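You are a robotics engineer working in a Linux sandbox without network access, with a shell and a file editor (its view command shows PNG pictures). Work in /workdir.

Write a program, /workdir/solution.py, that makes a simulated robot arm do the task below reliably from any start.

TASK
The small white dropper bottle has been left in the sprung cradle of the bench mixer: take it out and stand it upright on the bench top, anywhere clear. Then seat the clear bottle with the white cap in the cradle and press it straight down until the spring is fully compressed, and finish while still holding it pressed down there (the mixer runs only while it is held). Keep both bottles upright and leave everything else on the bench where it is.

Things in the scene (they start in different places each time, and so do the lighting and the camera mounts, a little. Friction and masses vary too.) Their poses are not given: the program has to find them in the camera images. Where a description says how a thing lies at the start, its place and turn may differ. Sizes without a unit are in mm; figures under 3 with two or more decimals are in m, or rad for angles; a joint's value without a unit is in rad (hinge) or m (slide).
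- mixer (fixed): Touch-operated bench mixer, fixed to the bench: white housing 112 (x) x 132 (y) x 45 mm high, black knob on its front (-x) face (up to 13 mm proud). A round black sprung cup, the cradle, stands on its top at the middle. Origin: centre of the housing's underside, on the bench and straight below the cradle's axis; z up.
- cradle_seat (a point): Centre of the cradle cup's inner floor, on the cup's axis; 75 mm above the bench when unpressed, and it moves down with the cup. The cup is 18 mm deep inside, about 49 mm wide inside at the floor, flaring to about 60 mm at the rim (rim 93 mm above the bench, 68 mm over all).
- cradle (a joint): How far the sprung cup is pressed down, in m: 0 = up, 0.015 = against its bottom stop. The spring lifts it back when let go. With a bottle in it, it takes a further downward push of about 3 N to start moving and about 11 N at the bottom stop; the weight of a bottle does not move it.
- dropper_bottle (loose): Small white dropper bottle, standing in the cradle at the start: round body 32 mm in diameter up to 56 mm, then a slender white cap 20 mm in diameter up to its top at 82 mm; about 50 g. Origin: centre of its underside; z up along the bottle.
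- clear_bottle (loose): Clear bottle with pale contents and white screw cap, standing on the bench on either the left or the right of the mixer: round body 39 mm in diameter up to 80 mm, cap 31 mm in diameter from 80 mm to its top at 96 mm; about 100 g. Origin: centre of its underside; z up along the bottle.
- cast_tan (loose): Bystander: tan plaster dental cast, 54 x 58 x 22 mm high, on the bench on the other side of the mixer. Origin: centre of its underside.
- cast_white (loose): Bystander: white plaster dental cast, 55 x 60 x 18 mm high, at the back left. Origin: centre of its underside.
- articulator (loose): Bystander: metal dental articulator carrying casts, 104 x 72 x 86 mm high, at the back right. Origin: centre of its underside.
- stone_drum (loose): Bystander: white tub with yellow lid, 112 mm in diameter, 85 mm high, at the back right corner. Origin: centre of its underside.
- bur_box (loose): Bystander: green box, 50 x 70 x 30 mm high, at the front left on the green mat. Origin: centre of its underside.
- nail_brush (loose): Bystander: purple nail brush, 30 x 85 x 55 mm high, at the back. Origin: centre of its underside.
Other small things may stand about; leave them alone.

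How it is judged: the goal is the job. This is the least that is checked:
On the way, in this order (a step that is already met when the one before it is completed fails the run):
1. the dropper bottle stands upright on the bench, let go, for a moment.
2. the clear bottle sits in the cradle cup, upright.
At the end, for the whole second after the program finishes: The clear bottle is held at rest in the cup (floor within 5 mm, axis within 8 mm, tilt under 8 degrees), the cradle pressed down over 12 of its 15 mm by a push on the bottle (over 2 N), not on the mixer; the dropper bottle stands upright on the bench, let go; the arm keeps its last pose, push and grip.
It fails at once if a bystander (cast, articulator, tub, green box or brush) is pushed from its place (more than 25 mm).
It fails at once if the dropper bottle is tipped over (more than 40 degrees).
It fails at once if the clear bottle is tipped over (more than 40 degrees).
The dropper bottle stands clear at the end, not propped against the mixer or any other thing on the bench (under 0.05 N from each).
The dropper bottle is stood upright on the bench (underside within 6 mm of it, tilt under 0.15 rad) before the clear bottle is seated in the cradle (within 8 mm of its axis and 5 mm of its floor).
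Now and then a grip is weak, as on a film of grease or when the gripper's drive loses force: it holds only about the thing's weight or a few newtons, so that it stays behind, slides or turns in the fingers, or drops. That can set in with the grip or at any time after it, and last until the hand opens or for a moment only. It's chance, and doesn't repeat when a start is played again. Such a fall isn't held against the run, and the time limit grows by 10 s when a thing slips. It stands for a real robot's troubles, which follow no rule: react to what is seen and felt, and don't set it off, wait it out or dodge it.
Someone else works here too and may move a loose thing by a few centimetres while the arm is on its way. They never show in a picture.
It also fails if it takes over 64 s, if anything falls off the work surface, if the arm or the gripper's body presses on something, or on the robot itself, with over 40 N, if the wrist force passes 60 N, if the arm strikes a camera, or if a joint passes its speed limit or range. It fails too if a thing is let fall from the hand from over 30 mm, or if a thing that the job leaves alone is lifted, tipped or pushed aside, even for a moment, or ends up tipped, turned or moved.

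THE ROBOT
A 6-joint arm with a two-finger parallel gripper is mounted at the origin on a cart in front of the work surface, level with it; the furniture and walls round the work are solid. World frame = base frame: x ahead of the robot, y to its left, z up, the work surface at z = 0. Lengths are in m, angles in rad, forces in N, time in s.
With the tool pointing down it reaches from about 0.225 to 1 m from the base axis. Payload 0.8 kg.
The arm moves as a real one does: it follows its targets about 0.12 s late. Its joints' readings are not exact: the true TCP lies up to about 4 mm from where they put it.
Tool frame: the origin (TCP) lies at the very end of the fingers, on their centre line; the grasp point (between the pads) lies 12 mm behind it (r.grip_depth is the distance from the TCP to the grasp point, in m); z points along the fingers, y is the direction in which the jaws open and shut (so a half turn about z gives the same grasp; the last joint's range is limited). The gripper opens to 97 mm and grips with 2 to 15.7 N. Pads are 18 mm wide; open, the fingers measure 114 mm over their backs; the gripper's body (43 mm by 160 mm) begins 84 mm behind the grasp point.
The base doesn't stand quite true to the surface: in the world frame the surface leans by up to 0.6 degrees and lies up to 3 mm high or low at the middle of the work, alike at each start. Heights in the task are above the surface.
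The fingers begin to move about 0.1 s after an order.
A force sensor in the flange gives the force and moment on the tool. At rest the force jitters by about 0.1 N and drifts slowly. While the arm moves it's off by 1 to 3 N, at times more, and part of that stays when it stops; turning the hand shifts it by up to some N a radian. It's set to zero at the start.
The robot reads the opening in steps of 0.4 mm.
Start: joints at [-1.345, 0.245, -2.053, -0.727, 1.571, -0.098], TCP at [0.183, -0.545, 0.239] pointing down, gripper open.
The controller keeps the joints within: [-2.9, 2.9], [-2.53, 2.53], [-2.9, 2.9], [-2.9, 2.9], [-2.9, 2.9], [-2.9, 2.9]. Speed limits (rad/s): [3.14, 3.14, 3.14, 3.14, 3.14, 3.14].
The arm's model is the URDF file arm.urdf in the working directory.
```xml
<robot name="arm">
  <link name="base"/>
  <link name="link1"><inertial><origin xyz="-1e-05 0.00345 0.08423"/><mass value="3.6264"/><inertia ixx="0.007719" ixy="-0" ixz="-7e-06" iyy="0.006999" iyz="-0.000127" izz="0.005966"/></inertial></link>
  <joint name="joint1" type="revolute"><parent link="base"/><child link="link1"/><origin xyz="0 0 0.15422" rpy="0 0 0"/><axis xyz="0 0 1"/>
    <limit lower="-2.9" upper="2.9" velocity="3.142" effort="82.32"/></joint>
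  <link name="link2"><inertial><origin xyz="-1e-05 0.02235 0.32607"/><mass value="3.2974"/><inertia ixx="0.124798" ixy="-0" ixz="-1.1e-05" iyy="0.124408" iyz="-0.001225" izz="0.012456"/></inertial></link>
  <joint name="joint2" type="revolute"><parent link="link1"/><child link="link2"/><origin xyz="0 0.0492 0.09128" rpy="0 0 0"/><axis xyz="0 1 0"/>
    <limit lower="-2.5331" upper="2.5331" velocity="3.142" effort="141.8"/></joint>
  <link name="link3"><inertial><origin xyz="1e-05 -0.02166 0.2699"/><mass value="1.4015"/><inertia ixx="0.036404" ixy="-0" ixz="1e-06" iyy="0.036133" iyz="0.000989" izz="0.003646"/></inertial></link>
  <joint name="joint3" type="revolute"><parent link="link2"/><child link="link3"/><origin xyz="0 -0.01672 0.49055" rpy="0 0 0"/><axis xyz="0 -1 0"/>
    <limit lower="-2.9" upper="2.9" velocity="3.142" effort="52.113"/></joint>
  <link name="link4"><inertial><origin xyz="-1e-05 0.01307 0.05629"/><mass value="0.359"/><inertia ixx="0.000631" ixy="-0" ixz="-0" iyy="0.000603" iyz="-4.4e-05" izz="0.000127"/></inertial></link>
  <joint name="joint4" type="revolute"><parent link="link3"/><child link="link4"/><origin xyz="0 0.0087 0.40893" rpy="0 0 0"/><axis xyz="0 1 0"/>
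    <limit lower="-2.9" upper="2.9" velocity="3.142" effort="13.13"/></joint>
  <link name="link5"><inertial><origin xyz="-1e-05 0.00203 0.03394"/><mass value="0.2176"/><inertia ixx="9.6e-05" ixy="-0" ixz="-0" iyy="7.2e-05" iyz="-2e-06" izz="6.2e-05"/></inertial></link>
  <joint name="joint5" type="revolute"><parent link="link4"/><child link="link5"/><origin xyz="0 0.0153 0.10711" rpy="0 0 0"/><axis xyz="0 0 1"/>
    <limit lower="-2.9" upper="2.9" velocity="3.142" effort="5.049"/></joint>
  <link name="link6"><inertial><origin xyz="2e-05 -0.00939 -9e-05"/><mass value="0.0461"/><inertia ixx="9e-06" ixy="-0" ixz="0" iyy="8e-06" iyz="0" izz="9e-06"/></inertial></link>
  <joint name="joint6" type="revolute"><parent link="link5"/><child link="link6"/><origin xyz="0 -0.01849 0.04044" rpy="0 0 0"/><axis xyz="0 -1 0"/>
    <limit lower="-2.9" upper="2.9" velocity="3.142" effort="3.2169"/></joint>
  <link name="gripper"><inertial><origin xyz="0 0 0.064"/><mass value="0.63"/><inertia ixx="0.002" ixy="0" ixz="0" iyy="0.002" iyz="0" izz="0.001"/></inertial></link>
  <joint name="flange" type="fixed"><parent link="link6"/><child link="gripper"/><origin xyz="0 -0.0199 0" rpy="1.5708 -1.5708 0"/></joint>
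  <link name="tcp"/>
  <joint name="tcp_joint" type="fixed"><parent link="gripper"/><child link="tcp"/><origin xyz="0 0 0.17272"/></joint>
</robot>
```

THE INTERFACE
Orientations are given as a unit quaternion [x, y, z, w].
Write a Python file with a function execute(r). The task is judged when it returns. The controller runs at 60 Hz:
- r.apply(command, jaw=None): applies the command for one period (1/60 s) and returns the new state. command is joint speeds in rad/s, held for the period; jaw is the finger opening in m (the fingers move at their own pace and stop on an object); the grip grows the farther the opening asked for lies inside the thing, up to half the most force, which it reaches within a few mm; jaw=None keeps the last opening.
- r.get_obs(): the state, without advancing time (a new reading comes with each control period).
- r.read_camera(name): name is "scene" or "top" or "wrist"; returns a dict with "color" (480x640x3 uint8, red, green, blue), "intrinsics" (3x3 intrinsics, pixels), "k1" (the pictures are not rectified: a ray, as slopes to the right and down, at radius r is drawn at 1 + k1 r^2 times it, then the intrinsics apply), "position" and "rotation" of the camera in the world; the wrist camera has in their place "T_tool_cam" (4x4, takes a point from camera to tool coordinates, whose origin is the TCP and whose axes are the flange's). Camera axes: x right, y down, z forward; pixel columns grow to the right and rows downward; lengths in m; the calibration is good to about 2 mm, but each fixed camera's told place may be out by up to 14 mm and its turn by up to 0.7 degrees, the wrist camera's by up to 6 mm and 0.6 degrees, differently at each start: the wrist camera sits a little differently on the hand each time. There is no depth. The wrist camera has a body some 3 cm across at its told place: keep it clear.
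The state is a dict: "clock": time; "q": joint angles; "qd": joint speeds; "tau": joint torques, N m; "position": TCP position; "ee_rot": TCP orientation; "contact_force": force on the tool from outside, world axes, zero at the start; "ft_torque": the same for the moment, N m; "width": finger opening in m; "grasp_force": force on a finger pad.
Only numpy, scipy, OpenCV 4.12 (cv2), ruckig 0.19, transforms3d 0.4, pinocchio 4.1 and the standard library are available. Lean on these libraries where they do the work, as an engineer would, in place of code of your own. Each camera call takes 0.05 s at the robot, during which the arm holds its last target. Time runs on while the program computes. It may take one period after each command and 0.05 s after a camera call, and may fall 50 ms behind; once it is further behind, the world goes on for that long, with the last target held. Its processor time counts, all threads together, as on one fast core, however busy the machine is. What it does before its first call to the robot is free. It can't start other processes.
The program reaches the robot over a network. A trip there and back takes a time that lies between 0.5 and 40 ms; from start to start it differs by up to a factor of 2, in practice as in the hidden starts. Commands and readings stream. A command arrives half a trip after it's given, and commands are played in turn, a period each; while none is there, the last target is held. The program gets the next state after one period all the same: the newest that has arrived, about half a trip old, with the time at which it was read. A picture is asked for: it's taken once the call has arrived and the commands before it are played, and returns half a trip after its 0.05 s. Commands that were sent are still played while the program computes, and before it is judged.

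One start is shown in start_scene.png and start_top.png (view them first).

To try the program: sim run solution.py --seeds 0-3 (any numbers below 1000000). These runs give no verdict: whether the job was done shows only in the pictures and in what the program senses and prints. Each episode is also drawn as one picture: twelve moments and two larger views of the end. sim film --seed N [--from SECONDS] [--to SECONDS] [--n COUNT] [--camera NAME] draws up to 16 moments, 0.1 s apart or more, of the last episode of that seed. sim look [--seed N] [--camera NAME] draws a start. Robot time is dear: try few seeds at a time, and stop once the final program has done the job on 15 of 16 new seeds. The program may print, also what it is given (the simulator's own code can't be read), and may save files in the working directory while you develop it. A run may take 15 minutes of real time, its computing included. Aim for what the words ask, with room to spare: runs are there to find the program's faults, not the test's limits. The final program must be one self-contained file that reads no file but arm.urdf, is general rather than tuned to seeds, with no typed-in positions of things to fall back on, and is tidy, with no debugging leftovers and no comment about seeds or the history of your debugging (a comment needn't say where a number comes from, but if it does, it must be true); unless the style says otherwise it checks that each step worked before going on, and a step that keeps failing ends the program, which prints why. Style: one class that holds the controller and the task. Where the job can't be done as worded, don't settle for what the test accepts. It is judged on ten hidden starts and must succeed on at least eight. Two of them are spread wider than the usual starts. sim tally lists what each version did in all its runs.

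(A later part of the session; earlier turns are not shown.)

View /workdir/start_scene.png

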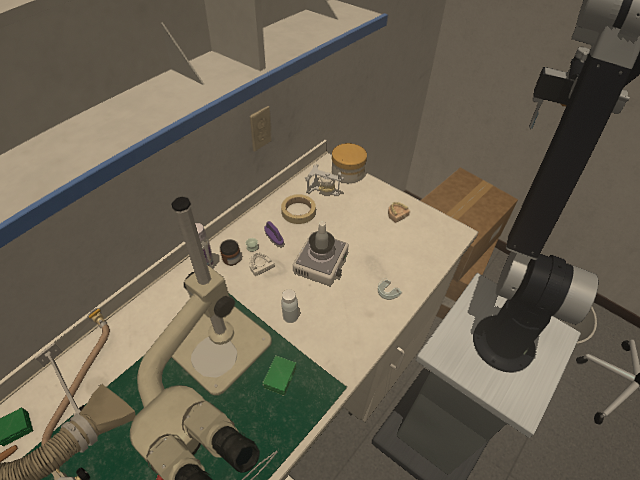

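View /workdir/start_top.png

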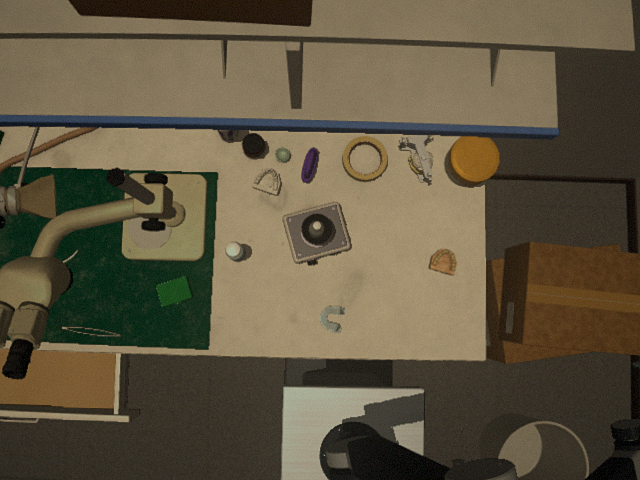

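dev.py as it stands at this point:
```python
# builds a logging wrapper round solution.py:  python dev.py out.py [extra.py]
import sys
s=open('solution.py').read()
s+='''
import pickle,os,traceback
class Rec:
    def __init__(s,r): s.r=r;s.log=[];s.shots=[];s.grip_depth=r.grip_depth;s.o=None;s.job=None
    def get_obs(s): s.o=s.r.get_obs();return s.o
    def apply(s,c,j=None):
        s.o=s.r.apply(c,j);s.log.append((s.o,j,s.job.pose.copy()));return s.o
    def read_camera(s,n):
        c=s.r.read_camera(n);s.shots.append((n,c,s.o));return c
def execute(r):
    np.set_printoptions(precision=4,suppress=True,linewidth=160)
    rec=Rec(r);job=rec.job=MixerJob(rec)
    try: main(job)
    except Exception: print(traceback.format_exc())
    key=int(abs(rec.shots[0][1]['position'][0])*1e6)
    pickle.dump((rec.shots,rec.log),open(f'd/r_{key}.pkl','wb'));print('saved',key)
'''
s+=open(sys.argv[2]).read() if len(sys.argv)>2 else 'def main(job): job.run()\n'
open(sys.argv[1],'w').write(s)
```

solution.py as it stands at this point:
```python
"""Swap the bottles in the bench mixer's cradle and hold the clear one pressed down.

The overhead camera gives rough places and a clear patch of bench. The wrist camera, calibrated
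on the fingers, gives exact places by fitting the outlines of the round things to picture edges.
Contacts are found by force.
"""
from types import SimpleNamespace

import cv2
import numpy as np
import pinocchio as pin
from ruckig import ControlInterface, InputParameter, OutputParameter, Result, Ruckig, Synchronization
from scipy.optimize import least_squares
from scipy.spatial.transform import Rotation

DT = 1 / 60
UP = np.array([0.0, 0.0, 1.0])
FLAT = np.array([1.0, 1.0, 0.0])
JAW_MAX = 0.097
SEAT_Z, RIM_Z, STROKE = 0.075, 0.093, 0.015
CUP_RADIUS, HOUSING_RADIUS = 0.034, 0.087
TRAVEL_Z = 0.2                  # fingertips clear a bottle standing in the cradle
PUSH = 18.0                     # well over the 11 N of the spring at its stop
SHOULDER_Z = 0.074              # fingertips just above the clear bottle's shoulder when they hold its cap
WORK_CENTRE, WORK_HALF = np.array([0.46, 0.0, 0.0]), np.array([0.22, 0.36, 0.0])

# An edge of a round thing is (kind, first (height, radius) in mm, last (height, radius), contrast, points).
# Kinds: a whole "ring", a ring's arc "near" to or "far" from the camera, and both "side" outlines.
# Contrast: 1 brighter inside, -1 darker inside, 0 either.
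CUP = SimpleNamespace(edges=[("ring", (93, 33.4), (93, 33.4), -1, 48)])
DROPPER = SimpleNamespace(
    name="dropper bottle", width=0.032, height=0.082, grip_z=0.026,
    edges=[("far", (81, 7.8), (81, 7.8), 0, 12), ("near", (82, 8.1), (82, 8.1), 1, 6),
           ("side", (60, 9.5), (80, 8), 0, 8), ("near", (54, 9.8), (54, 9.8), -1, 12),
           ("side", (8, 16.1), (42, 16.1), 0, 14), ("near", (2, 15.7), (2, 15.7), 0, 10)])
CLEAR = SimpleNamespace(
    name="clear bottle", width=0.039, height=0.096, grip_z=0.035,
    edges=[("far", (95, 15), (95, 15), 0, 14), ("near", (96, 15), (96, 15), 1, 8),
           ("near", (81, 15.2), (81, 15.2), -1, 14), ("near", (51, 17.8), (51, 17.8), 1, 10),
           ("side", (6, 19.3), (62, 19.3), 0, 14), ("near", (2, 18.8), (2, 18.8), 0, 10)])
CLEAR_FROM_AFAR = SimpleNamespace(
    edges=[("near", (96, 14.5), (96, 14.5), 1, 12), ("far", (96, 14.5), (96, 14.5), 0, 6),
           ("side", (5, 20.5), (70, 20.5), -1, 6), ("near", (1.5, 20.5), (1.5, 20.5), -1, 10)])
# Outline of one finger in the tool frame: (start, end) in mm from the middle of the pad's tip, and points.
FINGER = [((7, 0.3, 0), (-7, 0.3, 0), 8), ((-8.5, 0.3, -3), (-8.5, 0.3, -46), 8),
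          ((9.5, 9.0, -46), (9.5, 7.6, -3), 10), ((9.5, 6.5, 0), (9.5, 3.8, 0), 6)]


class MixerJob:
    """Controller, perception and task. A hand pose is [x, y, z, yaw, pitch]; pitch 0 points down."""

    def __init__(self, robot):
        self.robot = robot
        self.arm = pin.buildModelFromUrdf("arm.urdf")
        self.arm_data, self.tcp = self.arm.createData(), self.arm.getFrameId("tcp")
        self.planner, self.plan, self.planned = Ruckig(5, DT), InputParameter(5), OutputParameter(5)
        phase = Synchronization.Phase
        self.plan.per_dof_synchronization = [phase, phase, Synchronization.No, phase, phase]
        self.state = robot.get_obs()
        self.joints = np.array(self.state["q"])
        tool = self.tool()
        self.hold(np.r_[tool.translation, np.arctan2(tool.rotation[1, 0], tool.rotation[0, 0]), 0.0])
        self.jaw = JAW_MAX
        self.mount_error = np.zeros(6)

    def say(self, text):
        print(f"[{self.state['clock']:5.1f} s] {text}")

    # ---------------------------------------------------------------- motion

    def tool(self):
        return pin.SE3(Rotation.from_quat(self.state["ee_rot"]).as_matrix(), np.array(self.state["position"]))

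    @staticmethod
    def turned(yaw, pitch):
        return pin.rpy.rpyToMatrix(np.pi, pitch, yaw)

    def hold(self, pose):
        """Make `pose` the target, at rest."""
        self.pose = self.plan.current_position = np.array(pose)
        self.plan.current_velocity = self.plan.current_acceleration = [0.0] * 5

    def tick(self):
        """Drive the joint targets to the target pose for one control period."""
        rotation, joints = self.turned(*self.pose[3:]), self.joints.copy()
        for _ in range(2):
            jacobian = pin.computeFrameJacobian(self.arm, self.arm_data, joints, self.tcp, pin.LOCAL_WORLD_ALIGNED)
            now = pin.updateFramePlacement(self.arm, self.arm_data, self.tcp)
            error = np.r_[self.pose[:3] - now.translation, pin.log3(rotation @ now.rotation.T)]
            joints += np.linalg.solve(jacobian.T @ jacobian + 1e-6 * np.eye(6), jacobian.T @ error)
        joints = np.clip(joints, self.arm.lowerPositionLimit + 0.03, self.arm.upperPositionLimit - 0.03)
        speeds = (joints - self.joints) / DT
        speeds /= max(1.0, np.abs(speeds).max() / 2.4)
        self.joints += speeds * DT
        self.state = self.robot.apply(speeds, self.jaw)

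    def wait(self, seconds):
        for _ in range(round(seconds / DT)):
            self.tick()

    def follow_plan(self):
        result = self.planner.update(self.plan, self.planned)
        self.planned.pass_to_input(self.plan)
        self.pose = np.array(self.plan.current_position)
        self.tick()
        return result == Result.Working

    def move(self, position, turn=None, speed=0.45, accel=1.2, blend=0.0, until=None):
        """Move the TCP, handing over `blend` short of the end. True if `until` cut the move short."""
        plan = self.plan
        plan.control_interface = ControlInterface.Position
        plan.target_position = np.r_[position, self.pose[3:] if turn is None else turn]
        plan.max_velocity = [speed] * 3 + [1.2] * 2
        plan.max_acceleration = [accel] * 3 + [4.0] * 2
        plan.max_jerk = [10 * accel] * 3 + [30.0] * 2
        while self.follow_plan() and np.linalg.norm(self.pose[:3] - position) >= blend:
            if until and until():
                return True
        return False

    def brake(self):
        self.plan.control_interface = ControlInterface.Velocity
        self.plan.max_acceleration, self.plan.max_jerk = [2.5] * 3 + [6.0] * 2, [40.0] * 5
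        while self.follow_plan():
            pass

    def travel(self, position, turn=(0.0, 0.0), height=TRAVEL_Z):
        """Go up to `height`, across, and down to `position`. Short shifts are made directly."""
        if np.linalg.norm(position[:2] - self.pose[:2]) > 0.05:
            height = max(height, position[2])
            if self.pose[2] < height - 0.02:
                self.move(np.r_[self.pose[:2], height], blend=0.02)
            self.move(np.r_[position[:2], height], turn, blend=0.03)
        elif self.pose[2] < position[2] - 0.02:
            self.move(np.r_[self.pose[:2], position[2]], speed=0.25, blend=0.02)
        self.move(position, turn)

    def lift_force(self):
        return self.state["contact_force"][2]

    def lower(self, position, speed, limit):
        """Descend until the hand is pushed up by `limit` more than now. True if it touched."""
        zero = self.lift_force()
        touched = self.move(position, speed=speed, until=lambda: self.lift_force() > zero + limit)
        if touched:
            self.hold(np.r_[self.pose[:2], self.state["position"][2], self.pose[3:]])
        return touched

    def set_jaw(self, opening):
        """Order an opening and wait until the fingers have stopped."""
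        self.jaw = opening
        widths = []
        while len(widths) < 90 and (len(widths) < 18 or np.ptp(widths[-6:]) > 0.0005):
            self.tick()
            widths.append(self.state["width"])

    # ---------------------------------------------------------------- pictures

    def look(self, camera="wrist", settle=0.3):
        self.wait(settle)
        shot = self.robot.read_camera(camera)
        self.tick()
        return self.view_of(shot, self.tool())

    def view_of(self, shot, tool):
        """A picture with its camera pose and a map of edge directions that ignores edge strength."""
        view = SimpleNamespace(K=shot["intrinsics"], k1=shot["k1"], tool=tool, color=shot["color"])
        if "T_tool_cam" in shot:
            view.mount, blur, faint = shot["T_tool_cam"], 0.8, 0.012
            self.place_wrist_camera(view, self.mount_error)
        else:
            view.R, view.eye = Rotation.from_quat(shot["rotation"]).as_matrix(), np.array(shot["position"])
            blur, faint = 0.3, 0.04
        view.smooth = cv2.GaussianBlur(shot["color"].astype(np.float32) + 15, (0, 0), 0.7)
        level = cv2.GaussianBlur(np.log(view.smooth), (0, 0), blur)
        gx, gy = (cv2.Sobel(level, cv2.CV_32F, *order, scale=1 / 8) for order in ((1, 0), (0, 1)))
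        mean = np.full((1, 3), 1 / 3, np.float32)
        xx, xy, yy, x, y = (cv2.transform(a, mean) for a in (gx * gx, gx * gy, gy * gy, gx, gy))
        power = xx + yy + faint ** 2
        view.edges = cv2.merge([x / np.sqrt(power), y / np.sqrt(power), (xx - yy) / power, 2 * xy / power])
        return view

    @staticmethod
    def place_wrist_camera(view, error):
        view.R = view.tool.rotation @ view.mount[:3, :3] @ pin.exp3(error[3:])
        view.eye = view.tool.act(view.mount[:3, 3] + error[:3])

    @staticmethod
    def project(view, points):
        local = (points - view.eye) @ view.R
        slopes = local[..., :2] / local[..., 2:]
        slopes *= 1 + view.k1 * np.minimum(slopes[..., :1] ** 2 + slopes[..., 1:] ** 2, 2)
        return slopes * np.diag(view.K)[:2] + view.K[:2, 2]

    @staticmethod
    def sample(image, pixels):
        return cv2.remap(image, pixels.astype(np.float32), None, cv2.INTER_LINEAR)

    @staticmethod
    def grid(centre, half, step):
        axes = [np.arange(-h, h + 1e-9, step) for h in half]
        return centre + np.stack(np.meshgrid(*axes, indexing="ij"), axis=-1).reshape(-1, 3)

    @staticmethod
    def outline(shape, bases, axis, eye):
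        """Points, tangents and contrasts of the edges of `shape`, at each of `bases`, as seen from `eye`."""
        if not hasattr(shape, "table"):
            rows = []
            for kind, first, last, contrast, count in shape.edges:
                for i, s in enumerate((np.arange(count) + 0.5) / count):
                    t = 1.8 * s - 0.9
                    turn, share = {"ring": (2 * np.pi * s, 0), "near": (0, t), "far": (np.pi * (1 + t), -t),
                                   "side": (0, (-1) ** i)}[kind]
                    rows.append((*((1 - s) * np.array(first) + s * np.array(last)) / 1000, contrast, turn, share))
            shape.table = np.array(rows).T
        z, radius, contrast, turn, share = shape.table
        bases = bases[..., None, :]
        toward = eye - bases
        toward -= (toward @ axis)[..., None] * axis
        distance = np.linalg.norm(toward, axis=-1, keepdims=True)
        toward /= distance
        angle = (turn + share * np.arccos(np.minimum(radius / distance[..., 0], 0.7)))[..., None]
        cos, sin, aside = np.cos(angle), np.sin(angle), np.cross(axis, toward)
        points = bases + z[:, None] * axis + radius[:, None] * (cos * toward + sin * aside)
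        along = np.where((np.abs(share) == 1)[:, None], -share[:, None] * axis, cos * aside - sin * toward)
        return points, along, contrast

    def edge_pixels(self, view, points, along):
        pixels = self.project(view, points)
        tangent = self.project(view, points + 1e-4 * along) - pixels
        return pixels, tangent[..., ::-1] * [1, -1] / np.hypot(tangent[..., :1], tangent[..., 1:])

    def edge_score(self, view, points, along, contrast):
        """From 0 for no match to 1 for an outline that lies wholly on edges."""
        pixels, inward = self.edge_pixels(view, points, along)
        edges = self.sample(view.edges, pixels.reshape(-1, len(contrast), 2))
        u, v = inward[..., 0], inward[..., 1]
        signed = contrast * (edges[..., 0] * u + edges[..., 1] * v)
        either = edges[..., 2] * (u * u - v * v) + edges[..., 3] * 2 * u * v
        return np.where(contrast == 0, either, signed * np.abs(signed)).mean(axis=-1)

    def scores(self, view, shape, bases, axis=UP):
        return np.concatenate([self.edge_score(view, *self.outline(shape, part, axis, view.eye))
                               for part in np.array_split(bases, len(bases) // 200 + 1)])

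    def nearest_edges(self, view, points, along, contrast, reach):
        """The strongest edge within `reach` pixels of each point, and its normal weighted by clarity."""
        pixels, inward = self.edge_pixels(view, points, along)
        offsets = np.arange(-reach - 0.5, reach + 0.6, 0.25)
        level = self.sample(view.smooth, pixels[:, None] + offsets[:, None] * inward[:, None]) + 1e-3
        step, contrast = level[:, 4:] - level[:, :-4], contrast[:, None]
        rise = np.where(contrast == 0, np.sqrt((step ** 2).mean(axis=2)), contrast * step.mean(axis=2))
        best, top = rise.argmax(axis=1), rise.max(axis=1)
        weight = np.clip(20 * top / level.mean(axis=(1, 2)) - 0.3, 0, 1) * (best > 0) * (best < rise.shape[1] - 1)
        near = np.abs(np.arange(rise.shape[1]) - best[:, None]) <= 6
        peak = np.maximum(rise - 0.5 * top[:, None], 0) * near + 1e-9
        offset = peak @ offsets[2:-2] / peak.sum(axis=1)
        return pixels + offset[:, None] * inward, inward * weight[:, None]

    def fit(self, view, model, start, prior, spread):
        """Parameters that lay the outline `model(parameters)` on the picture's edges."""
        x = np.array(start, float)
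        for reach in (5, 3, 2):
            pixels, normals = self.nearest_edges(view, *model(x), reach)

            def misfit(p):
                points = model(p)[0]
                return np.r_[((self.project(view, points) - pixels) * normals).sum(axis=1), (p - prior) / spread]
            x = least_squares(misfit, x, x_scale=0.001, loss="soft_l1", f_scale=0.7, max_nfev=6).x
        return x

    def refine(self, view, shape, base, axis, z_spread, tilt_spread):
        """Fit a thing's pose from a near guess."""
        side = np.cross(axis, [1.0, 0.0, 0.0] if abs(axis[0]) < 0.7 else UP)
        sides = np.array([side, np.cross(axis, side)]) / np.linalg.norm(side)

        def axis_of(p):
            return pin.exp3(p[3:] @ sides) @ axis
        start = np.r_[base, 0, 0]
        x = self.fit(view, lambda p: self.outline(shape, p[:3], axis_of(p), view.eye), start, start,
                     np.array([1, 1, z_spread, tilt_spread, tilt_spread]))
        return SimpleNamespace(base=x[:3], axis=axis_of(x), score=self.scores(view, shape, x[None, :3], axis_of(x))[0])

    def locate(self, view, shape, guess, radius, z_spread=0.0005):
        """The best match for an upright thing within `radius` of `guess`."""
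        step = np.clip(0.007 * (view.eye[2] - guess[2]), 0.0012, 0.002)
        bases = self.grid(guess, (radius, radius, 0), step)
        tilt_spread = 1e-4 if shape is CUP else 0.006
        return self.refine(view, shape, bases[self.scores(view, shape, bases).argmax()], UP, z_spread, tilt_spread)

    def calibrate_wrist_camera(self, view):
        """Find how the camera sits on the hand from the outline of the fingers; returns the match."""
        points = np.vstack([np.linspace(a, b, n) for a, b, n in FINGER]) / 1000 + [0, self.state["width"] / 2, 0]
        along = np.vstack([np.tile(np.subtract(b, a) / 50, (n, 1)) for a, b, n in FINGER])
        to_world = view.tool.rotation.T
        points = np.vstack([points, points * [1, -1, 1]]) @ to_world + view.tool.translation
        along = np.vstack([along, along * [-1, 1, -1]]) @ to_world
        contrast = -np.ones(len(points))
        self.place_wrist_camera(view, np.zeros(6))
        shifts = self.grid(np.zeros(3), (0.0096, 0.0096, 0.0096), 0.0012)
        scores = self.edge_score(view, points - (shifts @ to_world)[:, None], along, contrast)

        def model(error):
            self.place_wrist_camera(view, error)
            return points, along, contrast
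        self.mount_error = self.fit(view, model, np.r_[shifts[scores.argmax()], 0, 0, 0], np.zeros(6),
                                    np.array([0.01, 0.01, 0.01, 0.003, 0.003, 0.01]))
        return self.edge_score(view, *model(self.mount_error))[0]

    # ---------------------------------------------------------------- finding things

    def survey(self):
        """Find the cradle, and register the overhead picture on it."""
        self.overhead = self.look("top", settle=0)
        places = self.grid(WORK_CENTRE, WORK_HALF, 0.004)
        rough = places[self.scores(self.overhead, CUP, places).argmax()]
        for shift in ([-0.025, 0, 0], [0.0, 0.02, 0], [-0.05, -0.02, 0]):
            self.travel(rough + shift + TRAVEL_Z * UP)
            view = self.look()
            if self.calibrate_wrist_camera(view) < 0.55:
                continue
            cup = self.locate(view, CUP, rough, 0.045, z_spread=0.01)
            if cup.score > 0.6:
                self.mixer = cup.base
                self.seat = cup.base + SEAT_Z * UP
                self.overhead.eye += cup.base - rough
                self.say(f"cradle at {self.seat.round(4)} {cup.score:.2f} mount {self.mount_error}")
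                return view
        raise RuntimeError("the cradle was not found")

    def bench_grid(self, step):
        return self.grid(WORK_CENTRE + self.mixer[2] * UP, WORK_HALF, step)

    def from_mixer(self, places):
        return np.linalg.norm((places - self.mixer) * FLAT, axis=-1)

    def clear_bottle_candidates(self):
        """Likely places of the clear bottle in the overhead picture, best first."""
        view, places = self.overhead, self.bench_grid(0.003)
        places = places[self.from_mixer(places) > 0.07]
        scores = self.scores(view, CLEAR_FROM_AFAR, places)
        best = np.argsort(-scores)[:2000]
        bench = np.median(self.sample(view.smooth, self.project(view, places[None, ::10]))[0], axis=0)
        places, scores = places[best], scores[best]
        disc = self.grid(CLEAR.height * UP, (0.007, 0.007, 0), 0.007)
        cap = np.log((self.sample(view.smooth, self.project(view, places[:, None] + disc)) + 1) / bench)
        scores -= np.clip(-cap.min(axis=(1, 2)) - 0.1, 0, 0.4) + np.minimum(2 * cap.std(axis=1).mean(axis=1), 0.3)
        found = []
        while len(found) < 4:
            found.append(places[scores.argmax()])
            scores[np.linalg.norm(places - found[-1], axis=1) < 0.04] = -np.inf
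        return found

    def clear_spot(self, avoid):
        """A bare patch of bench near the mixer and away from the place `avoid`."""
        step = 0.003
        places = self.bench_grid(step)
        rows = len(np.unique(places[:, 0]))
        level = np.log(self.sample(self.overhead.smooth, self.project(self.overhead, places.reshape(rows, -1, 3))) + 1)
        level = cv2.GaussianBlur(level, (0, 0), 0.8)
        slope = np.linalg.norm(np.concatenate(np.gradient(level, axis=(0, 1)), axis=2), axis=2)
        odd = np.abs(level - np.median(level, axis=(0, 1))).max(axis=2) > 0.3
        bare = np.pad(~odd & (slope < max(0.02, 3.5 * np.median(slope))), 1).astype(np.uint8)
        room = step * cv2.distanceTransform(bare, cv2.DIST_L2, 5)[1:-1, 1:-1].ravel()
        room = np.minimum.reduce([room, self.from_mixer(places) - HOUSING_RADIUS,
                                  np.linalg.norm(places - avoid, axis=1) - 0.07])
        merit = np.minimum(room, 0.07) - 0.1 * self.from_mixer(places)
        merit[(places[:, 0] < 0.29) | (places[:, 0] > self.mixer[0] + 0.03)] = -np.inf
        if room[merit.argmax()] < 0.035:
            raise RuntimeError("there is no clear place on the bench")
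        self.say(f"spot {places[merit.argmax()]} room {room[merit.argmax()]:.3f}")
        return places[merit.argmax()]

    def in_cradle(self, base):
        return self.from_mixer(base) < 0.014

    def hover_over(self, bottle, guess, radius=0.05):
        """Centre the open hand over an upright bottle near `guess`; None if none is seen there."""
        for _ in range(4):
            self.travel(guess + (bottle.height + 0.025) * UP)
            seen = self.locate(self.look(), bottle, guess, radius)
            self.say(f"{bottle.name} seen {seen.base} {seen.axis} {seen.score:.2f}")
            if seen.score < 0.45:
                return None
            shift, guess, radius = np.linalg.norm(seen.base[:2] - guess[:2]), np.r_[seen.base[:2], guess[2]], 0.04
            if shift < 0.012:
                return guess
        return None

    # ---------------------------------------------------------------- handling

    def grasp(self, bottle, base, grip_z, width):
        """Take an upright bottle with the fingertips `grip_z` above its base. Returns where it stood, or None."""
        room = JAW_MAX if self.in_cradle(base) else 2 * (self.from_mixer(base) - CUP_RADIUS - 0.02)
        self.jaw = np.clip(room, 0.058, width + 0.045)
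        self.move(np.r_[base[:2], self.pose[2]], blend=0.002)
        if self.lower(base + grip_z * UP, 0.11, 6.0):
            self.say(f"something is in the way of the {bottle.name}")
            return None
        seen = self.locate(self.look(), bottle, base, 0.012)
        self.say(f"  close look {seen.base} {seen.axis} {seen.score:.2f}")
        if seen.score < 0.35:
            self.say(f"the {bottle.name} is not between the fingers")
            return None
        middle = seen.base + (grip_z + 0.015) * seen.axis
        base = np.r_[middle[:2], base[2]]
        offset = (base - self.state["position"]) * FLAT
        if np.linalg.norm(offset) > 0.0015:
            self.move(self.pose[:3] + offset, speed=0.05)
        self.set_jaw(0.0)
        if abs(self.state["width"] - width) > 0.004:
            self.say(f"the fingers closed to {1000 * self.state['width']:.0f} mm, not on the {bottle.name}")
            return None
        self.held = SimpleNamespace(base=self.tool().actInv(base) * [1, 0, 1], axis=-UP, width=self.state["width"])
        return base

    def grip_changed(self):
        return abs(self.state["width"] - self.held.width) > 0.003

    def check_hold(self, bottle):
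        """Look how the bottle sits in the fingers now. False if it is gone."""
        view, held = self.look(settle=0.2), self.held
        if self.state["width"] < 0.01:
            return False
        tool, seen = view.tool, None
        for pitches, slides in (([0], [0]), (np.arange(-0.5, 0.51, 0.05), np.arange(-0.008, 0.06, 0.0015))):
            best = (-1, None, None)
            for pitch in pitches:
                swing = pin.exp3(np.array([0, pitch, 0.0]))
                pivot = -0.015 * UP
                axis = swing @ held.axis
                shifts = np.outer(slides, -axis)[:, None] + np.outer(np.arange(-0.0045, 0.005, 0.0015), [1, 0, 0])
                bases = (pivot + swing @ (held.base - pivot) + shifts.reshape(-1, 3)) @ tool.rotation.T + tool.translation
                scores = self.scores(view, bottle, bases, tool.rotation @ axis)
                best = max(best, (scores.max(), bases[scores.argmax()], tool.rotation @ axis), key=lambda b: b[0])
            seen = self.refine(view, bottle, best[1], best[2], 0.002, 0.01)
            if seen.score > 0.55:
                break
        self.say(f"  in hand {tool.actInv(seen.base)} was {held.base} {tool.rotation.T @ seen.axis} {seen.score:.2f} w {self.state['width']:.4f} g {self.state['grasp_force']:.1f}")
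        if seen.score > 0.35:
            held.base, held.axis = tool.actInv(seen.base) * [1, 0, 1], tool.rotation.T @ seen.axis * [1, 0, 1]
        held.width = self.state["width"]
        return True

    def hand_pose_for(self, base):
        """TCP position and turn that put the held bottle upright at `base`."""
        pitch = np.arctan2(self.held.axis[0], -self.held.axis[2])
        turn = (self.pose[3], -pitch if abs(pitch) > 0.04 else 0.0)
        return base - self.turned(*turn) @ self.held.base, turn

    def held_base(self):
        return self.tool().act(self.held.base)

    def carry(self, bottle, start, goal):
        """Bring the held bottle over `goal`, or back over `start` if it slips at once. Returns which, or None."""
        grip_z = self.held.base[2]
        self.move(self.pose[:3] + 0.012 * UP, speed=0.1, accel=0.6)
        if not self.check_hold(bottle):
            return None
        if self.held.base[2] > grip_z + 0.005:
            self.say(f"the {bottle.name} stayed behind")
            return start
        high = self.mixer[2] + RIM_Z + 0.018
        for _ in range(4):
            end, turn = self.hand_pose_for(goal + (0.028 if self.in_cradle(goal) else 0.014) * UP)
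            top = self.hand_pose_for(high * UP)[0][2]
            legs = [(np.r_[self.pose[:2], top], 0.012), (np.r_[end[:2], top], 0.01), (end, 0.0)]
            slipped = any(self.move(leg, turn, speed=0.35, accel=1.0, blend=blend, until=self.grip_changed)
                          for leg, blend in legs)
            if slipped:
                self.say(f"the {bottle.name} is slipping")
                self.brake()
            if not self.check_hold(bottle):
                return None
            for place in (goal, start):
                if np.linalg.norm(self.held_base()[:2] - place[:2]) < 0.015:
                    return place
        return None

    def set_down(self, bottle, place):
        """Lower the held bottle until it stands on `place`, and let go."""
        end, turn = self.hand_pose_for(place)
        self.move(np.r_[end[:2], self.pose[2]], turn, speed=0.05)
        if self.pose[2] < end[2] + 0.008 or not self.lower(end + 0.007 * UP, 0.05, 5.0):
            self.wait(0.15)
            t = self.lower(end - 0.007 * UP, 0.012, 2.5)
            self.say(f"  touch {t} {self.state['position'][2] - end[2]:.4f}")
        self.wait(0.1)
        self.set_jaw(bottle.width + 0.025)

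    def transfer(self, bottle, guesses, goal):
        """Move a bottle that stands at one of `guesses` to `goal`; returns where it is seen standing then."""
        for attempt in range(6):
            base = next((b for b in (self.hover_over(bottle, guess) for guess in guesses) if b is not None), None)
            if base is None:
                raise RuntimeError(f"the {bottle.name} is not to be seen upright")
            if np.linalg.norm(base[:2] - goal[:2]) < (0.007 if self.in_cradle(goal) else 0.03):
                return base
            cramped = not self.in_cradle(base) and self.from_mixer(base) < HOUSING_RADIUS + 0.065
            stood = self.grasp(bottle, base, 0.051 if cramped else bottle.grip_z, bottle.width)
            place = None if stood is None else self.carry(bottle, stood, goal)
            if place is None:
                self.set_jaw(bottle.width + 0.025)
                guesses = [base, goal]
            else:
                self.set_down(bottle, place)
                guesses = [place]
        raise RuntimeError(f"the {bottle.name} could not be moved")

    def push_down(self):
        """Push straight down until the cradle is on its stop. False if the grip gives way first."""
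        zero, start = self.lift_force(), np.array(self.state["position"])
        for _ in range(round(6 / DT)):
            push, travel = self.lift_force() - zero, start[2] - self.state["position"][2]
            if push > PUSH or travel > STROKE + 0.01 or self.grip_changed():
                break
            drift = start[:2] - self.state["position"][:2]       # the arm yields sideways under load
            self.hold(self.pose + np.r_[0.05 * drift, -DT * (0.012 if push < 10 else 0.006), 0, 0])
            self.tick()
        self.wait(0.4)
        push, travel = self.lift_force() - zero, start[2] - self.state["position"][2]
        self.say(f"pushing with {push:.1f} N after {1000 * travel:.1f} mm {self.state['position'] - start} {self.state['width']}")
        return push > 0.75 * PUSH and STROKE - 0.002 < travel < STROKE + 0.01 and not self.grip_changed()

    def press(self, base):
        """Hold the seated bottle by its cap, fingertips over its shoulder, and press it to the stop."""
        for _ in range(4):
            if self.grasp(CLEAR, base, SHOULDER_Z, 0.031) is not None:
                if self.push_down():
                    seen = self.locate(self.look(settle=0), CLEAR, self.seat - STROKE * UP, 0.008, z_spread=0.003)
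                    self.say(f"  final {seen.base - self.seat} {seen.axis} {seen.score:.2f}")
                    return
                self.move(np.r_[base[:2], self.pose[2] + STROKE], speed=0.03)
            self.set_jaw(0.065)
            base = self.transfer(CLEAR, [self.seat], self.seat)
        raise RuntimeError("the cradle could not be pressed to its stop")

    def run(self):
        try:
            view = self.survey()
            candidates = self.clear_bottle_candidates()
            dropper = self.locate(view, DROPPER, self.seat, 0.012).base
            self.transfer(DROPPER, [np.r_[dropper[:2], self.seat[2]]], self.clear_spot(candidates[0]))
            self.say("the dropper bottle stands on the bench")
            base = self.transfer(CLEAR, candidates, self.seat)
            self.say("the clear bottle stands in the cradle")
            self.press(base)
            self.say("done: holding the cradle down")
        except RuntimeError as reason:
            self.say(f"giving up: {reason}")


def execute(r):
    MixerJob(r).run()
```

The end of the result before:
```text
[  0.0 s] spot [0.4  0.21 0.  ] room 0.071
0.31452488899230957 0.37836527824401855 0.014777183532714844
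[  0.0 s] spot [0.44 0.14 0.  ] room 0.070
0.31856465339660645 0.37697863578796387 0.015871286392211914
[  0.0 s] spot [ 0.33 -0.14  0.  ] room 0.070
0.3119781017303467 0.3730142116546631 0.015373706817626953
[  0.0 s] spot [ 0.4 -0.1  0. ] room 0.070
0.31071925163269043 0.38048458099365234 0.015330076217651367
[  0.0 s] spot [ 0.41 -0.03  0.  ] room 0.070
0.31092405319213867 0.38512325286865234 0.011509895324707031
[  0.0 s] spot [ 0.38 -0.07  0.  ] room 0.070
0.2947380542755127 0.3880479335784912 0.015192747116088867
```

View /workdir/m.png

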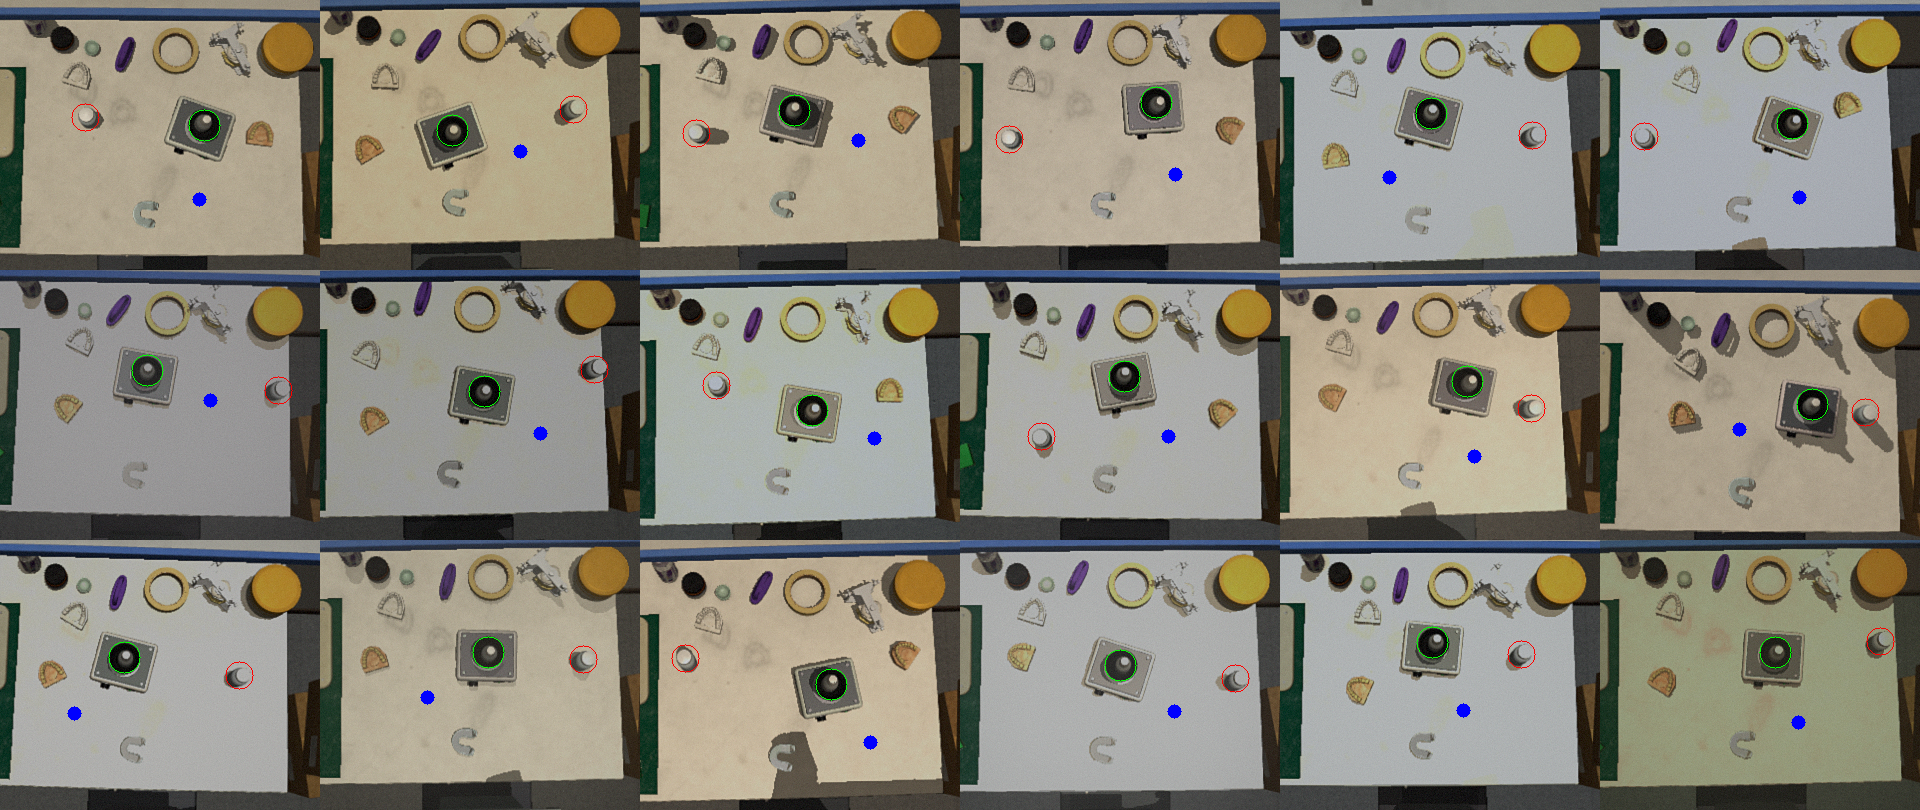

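```bash
cd /workdir; python - <<'E'
s=open('solution.py').read()
s=s.replace('''        room = np.minimum.reduce([room, self.from_mixer(places) - HOUSING_RADIUS,
                                  np.linalg.norm(places - avoid, axis=1) - 0.07])
''','''        route = np.linalg.norm(places[:, None] - np.linspace(self.mixer, avoid, 8), axis=2).min(axis=1)
        room = np.minimum.reduce([room, self.from_mixer(places) - HOUSING_RADIUS, route - 0.05])
''').replace('away from the place `avoid`.','off the way from `avoid` to the mixer.')
open('solution.py','w').write(s)
E
python dev.py t.py; sim run t.py --seeds 2-5
```

```text
seed 2: ran (16.97 s, 0.55 s of it while the program computed)
  peaks (forces smoothed over 0.04 s; joint_speed as a share of its limit): {'wrist_N': 6.83, 'joint_speed': 0.39}; upsets: ['clear_bottle was moved 19 mm at 12.3 s']
  printed:
    [  2.4 s] cradle at [0.5005 0.0229 0.0694] 0.99 mount [ 0.0054 -0.0007 -0.      0.     -0.0013 -0.0039]
    [  2.4 s] spot [ 0.447  -0.129  -0.0056] room 0.070
    [  3.5 s] dropper bottle seen [0.5022 0.0242 0.0703] [-0.0049 -0.0023  1.    ] 0.85
    [  4.8 s]   close look [0.5024 0.0242 0.0717] [ 0.0014 -0.0017  1.    ] 0.92
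    [  6.0 s]   in hand [-0.0004  0.0001  0.0245] was [-0.0006  0.      0.0268] [ 0.0042  0.0007 -1.    ] 0.92 w 0.0314 g 7.8
    [  8.0 s]   in hand [-0.0005  0.0001  0.0248] was [-0.0004  0.      0.0245] [ 0.0017  0.0011 -1.    ] 0.93 w 0.0314 g 7.8
    [  9.0 s]   touch True 0.0032
    [ 10.5 s] dropper bottle seen [ 0.4483 -0.1296 -0.0026] [-0.0059 -0.0022  1.    ] 0.93
    [ 10.5 s] the dropper bottle stands on the bench
    [ 13.0 s] clear bottle seen [ 0.479   0.2235 -0.0056] [-0.0015  0.0212  0.9998] 0.96
    [ 13.8 s] clear bottle seen [ 0.4799  0.2233 -0.0054] [-0.0028  0.019   0.9998] 0.94
    [ 15.1 s]   close look [ 0.4796  0.2232 -0.0066] [-0.0036  0.0192  0.9998] 0.92
    Traceback (most recent call last):
      File "/workdir/t.py", line 567, in execute
        try: main(job)
             ~~~~^^^^^
      File "/workdir/t.py", line 571, in main
        def main(job): job.run()
                       ~~~~~~~^^
      File "/workdir/t.py", line 545, in run
        base = self.transfer(CLEAR, candidates, self.seat)
      File "/workdir/t.py", line 501, in transfer
        place = None if stood is None else self.carry(bottle, stood, goal)
                                           ~~~~~~~~~~^^^^^^^^^^^^^^^^^^^^^
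      File "/workdir/t.py", line 457, in carry
        self.move(self.pose[:3] + 0.012 * UP, speed=0.1, accel=0.6)
        ~~~~~~~~~^^^^^^^^^^^^^^^^^^^^^^^^^^^^^^^^^^^^^^^^^^^^^^^^^^
      File "/workdir/t.py", line 116, in move
        while self.follow_plan() and np.linalg.norm(self.pose[:3] - position) >= blend:
              ~~~~~~~~~~~~~~~~^^
      File "/workdir/t.py", line 102, in follow_plan
        result = self.planner.update(self.plan, self.planned)
    ruckig.RuckigError: 
    [ruckig] error in step 1, dof: 2 input: 
    inp.current_position = [0.4799331576547982, 0.2232549456561352, 0.02944596762618005, -1.415295403940956e-33, 0]
    inp.current_velocity = [3.252606517456513e-19, 5.421010862427522e-20, 1.387778780781446e-17, -1.035582002883626e-33, 0]
    inp.current_acceleration = [0, 0, 0, 0, 0]
    inp.target_position = [0.4799331576547982, 0.2232549456561352, 0.04144596762618005, -1.415295403940956e-33, 0]
    inp.target_velocity = [0, 0, 0, 0, 0]
    inp.target_acceleration = [0, 0, 0, 0, 0]
    inp.max_velocity = [0.1, 0.1, 0.1, 1.2, 1.2]
    inp.max_acceleration = [0.6, 0.6, 0.6, 4, 4]
    inp.max_jerk = [6, 6, 6, 30, 30]
    inp.max_position = [inf, inf, inf, inf, inf]
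    inp.min_position = [-inf, -inf, -inf, -inf, -inf]
    
    
    saved 335013
seed 3: ran (17.0 s, 0.61 s of it while the program computed)
  peaks (forces smoothed over 0.04 s; joint_speed as a share of its limit): {'wrist_N': 10.5, 'joint_speed': 0.37}; upsets: ['clear_bottle was moved 25 mm at 11.4 s']
  printed:
    [  2.1 s] cradle at [ 0.5183 -0.0597  0.0697] 0.98 mount [ 0.0006 -0.      0.0034  0.0007  0.0012  0.0045]
    [  2.1 s] spot [ 0.372  -0.117  -0.0053] room 0.070
    [  3.3 s] dropper bottle seen [ 0.5155 -0.0608  0.07  ] [-0.0002 -0.0092  1.    ] 0.80
    [  4.6 s]   close look [ 0.5158 -0.0611  0.0712] [ 0.0031 -0.0098  0.9999] 0.74
    [  5.8 s]   in hand [-0.0004  0.0001  0.0252] was [-0.0005  0.      0.0267] [ 0.0074  0.0005 -1.    ] 0.73 w 0.0318 g 7.8
    [  7.7 s]   in hand [-0.0003  0.      0.0247] was [-0.0004  0.      0.0252] [ 0.0052  0.0017 -1.    ] 0.66 w 0.0318 g 7.9
    [  8.7 s]   touch True 0.0038
    [ 10.3 s] dropper bottle seen [ 0.3716 -0.1173 -0.0052] [ 0.     -0.0119  0.9999] 0.75
    [ 10.3 s] the dropper bottle stands on the bench
    [ 12.8 s] clear bottle seen [ 0.4358  0.2773 -0.0067] [ 0.0192 -0.0156  0.9997] 0.79
    [ 13.6 s] clear bottle seen [ 0.4371  0.2776 -0.0055] [ 0.016  -0.0192  0.9997] 0.84
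    [ 15.0 s]   close look [ 0.4368  0.2769 -0.007 ] [ 0.0154 -0.0187  0.9997] 0.85
    Traceback (most recent call last):
      File "/workdir/t.py", line 567, in execute
        try: main(job)
             ~~~~^^^^^
      File "/workdir/t.py", line 571, in main
        def main(job): job.run()
                       ~~~~~~~^^
      File "/workdir/t.py", line 545, in run
        base = self.transfer(CLEAR, candidates, self.seat)
      File "/workdir/t.py", line 501, in transfer
        place = None if stood is None else self.carry(bottle, stood, goal)
                                           ~~~~~~~~~~^^^^^^^^^^^^^^^^^^^^^
      File "/workdir/t.py", line 457, in carry
        self.move(self.pose[:3] + 0.012 * UP, speed=0.1, accel=0.6)
        ~~~~~~~~~^^^^^^^^^^^^^^^^^^^^^^^^^^^^^^^^^^^^^^^^^^^^^^^^^^
      File "/workdir/t.py", line 116, in move
        while self.follow_plan() and np.linalg.norm(self.pose[:3] - position) >= blend:
              ~~~~~~~~~~~~~~~~^^
      File "/workdir/t.py", line 102, in follow_plan
        result = self.planner.update(self.plan, self.planned)
    ruckig.RuckigError: 
    [ruckig] error in step 1, dof: 2 input: 
    inp.current_position = [0.4371805283612177, 0.2749657167499133, 0.0297164403719753, 1.972152263052528e-32, 0]
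    inp.current_velocity = [4.336808689942018e-19, 0, 1.387778780781446e-17, 1.232595164407831e-32, 0]
    inp.current_acceleration = [0, 0, 0, 0, 0]
    inp.target_position = [0.4371805283612177, 0.2749657167499133, 0.04171644037197531, 1.972152263052528e-32, 0]
    inp.target_velocity = [0, 0, 0, 0, 0]
    inp.target_acceleration = [0, 0, 0, 0, 0]
    inp.max_velocity = [0.1, 0.1, 0.1, 1.2, 1.2]
    inp.max_acceleration = [0.6, 0.6, 0.6, 4, 4]
    inp.max_jerk = [6, 6, 6, 30, 30]
    inp.max_position = [inf, inf, inf, inf, inf]
    inp.min_position = [-inf, -inf, -inf, -inf, -inf]
    
    
    saved 349280
seed 4: ran (16.23 s, 0.65 s of it while the program computed)
  peaks (forces smoothed over 0.04 s; joint_speed as a share of its limit): {'wrist_N': 8.2, 'joint_speed': 0.39}
  printed:
    [  2.3 s] cradle at [0.5254 0.0238 0.0687] 0.99 mount [-0.0004  0.0002 -0.0039  0.0011  0.0005  0.0075]
    [  2.3 s] spot [ 0.399   0.117  -0.0063] room 0.070
    [  3.5 s] dropper bottle seen [0.5262 0.0216 0.0689] [-0.0001 -0.0062  1.    ] 0.95
    [  4.9 s]   close look [0.5265 0.022  0.0705] [ 0.0046 -0.0056  1.    ] 0.83
    [  6.1 s]   in hand [-0.0001 -0.0001  0.0241] was [-0.0003 -0.      0.0265] [ 0.0082  0.0067 -0.9999] 0.86 w 0.0321 g 7.8
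    [  8.0 s]   in hand [-0.0001  0.      0.0238] was [-0.0001 -0.      0.0241] [ 0.0084  0.0063 -0.9999] 0.87 w 0.0321 g 7.9
    [  8.9 s]   touch True 0.0035
    [ 10.5 s] dropper bottle seen [ 0.3996  0.1175 -0.0036] [-0.001 -0.006  1.   ] 0.79
    [ 10.5 s] the dropper bottle stands on the bench
    [ 13.0 s] clear bottle seen [ 0.475  -0.2011 -0.0062] [ 0.0088 -0.0185  0.9998] 0.91
    [ 14.4 s]   close look [ 0.476  -0.201  -0.0047] [ 0.0055 -0.023   0.9997] 0.86
    Traceback (most recent call last):
      File "/workdir/t.py", line 567, in execute
        try: main(job)
             ~~~~^^^^^
      File "/workdir/t.py", line 571, in main
        def main(job): job.run()
                       ~~~~~~~^^
      File "/workdir/t.py", line 545, in run
        base = self.transfer(CLEAR, candidates, self.seat)
      File "/workdir/t.py", line 501, in transfer
        place = None if stood is None else self.carry(bottle, stood, goal)
                                           ~~~~~~~~~~^^^^^^^^^^^^^^^^^^^^^
      File "/workdir/t.py", line 457, in carry
        self.move(self.pose[:3] + 0.012 * UP, speed=0.1, accel=0.6)
        ~~~~~~~~~^^^^^^^^^^^^^^^^^^^^^^^^^^^^^^^^^^^^^^^^^^^^^^^^^^
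      File "/workdir/t.py", line 116, in move
        while self.follow_plan() and np.linalg.norm(self.pose[:3] - position) >= blend:
              ~~~~~~~~~~~~~~~~^^
      File "/workdir/t.py", line 102, in follow_plan
        result = self.planner.update(self.plan, self.planned)
    ruckig.RuckigError: 
    [ruckig] error in step 1, dof: 2 input: 
    inp.current_position = [0.4749517000514865, -0.2011164640597761, 0.02868097658893507, -1.069143511346472e-32, 0]
    inp.current_velocity = [0, -1.355252715606881e-20, 0, 0, 0]
    inp.current_acceleration = [0, 0, 0, 0, 0]
    inp.target_position = [0.4749517000514865, -0.2011164640597761, 0.04068097658893507, -1.069143511346472e-32, 0]
    inp.target_velocity = [0, 0, 0, 0, 0]
    inp.target_acceleration = [0, 0, 0, 0, 0]
    inp.max_velocity = [0.1, 0.1, 0.1, 1.2, 1.2]
    inp.max_acceleration = [0.6, 0.6, 0.6, 4, 4]
    inp.max_jerk = [6, 6, 6, 30, 30]
    inp.max_position = [inf, inf, inf, inf, inf]
    inp.min_position = [-inf, -inf, -inf, -inf, -inf]
    
    
    saved 345216
seed 5: ran (16.62 s, 0.62 s of it while the program computed)
  peaks (forces smoothed over 0.04 s; joint_speed as a share of its limit): {'wrist_N': 8.85, 'joint_speed': 0.38}
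  printed:
    [  2.2 s] cradle at [ 0.4852 -0.0598  0.0698] 0.99 mount [-0.0032 -0.0015 -0.0017  0.0002  0.0002 -0.0031]
    [  2.2 s] spot [ 0.396  -0.189  -0.0052] room 0.070
    [  3.4 s] dropper bottle seen [ 0.4854 -0.0606  0.0699] [ 0.0012 -0.0057  1.    ] 0.96
    [  4.7 s]   close look [ 0.4854 -0.0607  0.072 ] [ 0.0086 -0.0049  1.    ] 0.92
    [  5.9 s]   in hand [-0.0006  0.      0.0244] was [-0.0005  0.      0.0268] [ 0.0141 -0.0021 -0.9999] 0.91 w 0.0321 g 7.8
    [  7.8 s]   in hand [-0.0007  0.      0.0245] was [-0.0006  0.      0.0244] [ 0.0146 -0.0016 -0.9999] 0.95 w 0.0321 g 7.8
    [  8.8 s]   touch True 0.0037
    [ 10.3 s] dropper bottle seen [ 0.3971 -0.1893 -0.0043] [-0.0017 -0.0117  0.9999] 0.84
    [ 10.3 s] the dropper bottle stands on the bench
    [ 13.1 s] clear bottle seen [ 0.4607  0.262  -0.0052] [ 0.0349 -0.002   0.9994] 0.92
    [ 14.6 s]   close look [ 0.4613  0.2618 -0.0064] [ 0.0319 -0.0024  0.9995] 0.98
    Traceback (most recent call last):
      File "/workdir/t.py", line 567, in execute
        try: main(job)
             ~~~~^^^^^
      File "/workdir/t.py", line 571, in main
        def main(job): job.run()
                       ~~~~~~~^^
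      File "/workdir/t.py", line 545, in run
        base = self.transfer(CLEAR, candidates, self.seat)
      File "/workdir/t.py", line 501, in transfer
        place = None if stood is None else self.carry(bottle, stood, goal)
                                           ~~~~~~~~~~^^^^^^^^^^^^^^^^^^^^^
      File "/workdir/t.py", line 457, in carry
        self.move(self.pose[:3] + 0.012 * UP, speed=0.1, accel=0.6)
        ~~~~~~~~~^^^^^^^^^^^^^^^^^^^^^^^^^^^^^^^^^^^^^^^^^^^^^^^^^^
      File "/workdir/t.py", line 116, in move
        while self.follow_plan() and np.linalg.norm(self.pose[:3] - position) >= blend:
              ~~~~~~~~~~~~~~~~^^
      File "/workdir/t.py", line 102, in follow_plan
        result = self.planner.update(self.plan, self.planned)
    ruckig.RuckigError: 
    [ruckig] error in step 1, dof: 2 input: 
    inp.current_position = [0.4625756945096252, 0.2614594415331804, 0.02976045398896541, 5.238471523071595e-17, 0]
    inp.current_velocity = [3.469446951953614e-18, 4.336808689942018e-19, 0, 2.790626754721614e-17, 0]
    inp.current_acceleration = [0, 0, 0, 0, 0]
    inp.target_position = [0.4625756945096252, 0.2614594415331804, 0.04176045398896541, 5.238471523071595e-17, 0]
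    inp.target_velocity = [0, 0, 0, 0, 0]
    inp.target_acceleration = [0, 0, 0, 0, 0]
    inp.max_velocity = [0.1, 0.1, 0.1, 1.2, 1.2]
    inp.max_acceleration = [0.6, 0.6, 0.6, 4, 4]
    inp.max_jerk = [6, 6, 6, 30, 30]
    inp.max_position = [inf, inf, inf, inf, inf]
    inp.min_position = [-inf, -inf, -inf, -inf, -inf]
    
    
    saved 322397
seed 2 drawn, picture: /workdir/pics/film_10_2.png
seed 3 drawn, picture: /workdir/pics/film_10_3.png
seed 4 drawn, picture: /workdir/pics/film_10_4.png
seed 5 drawn, picture: /workdir/pics/film_10_5.png
4 run
```

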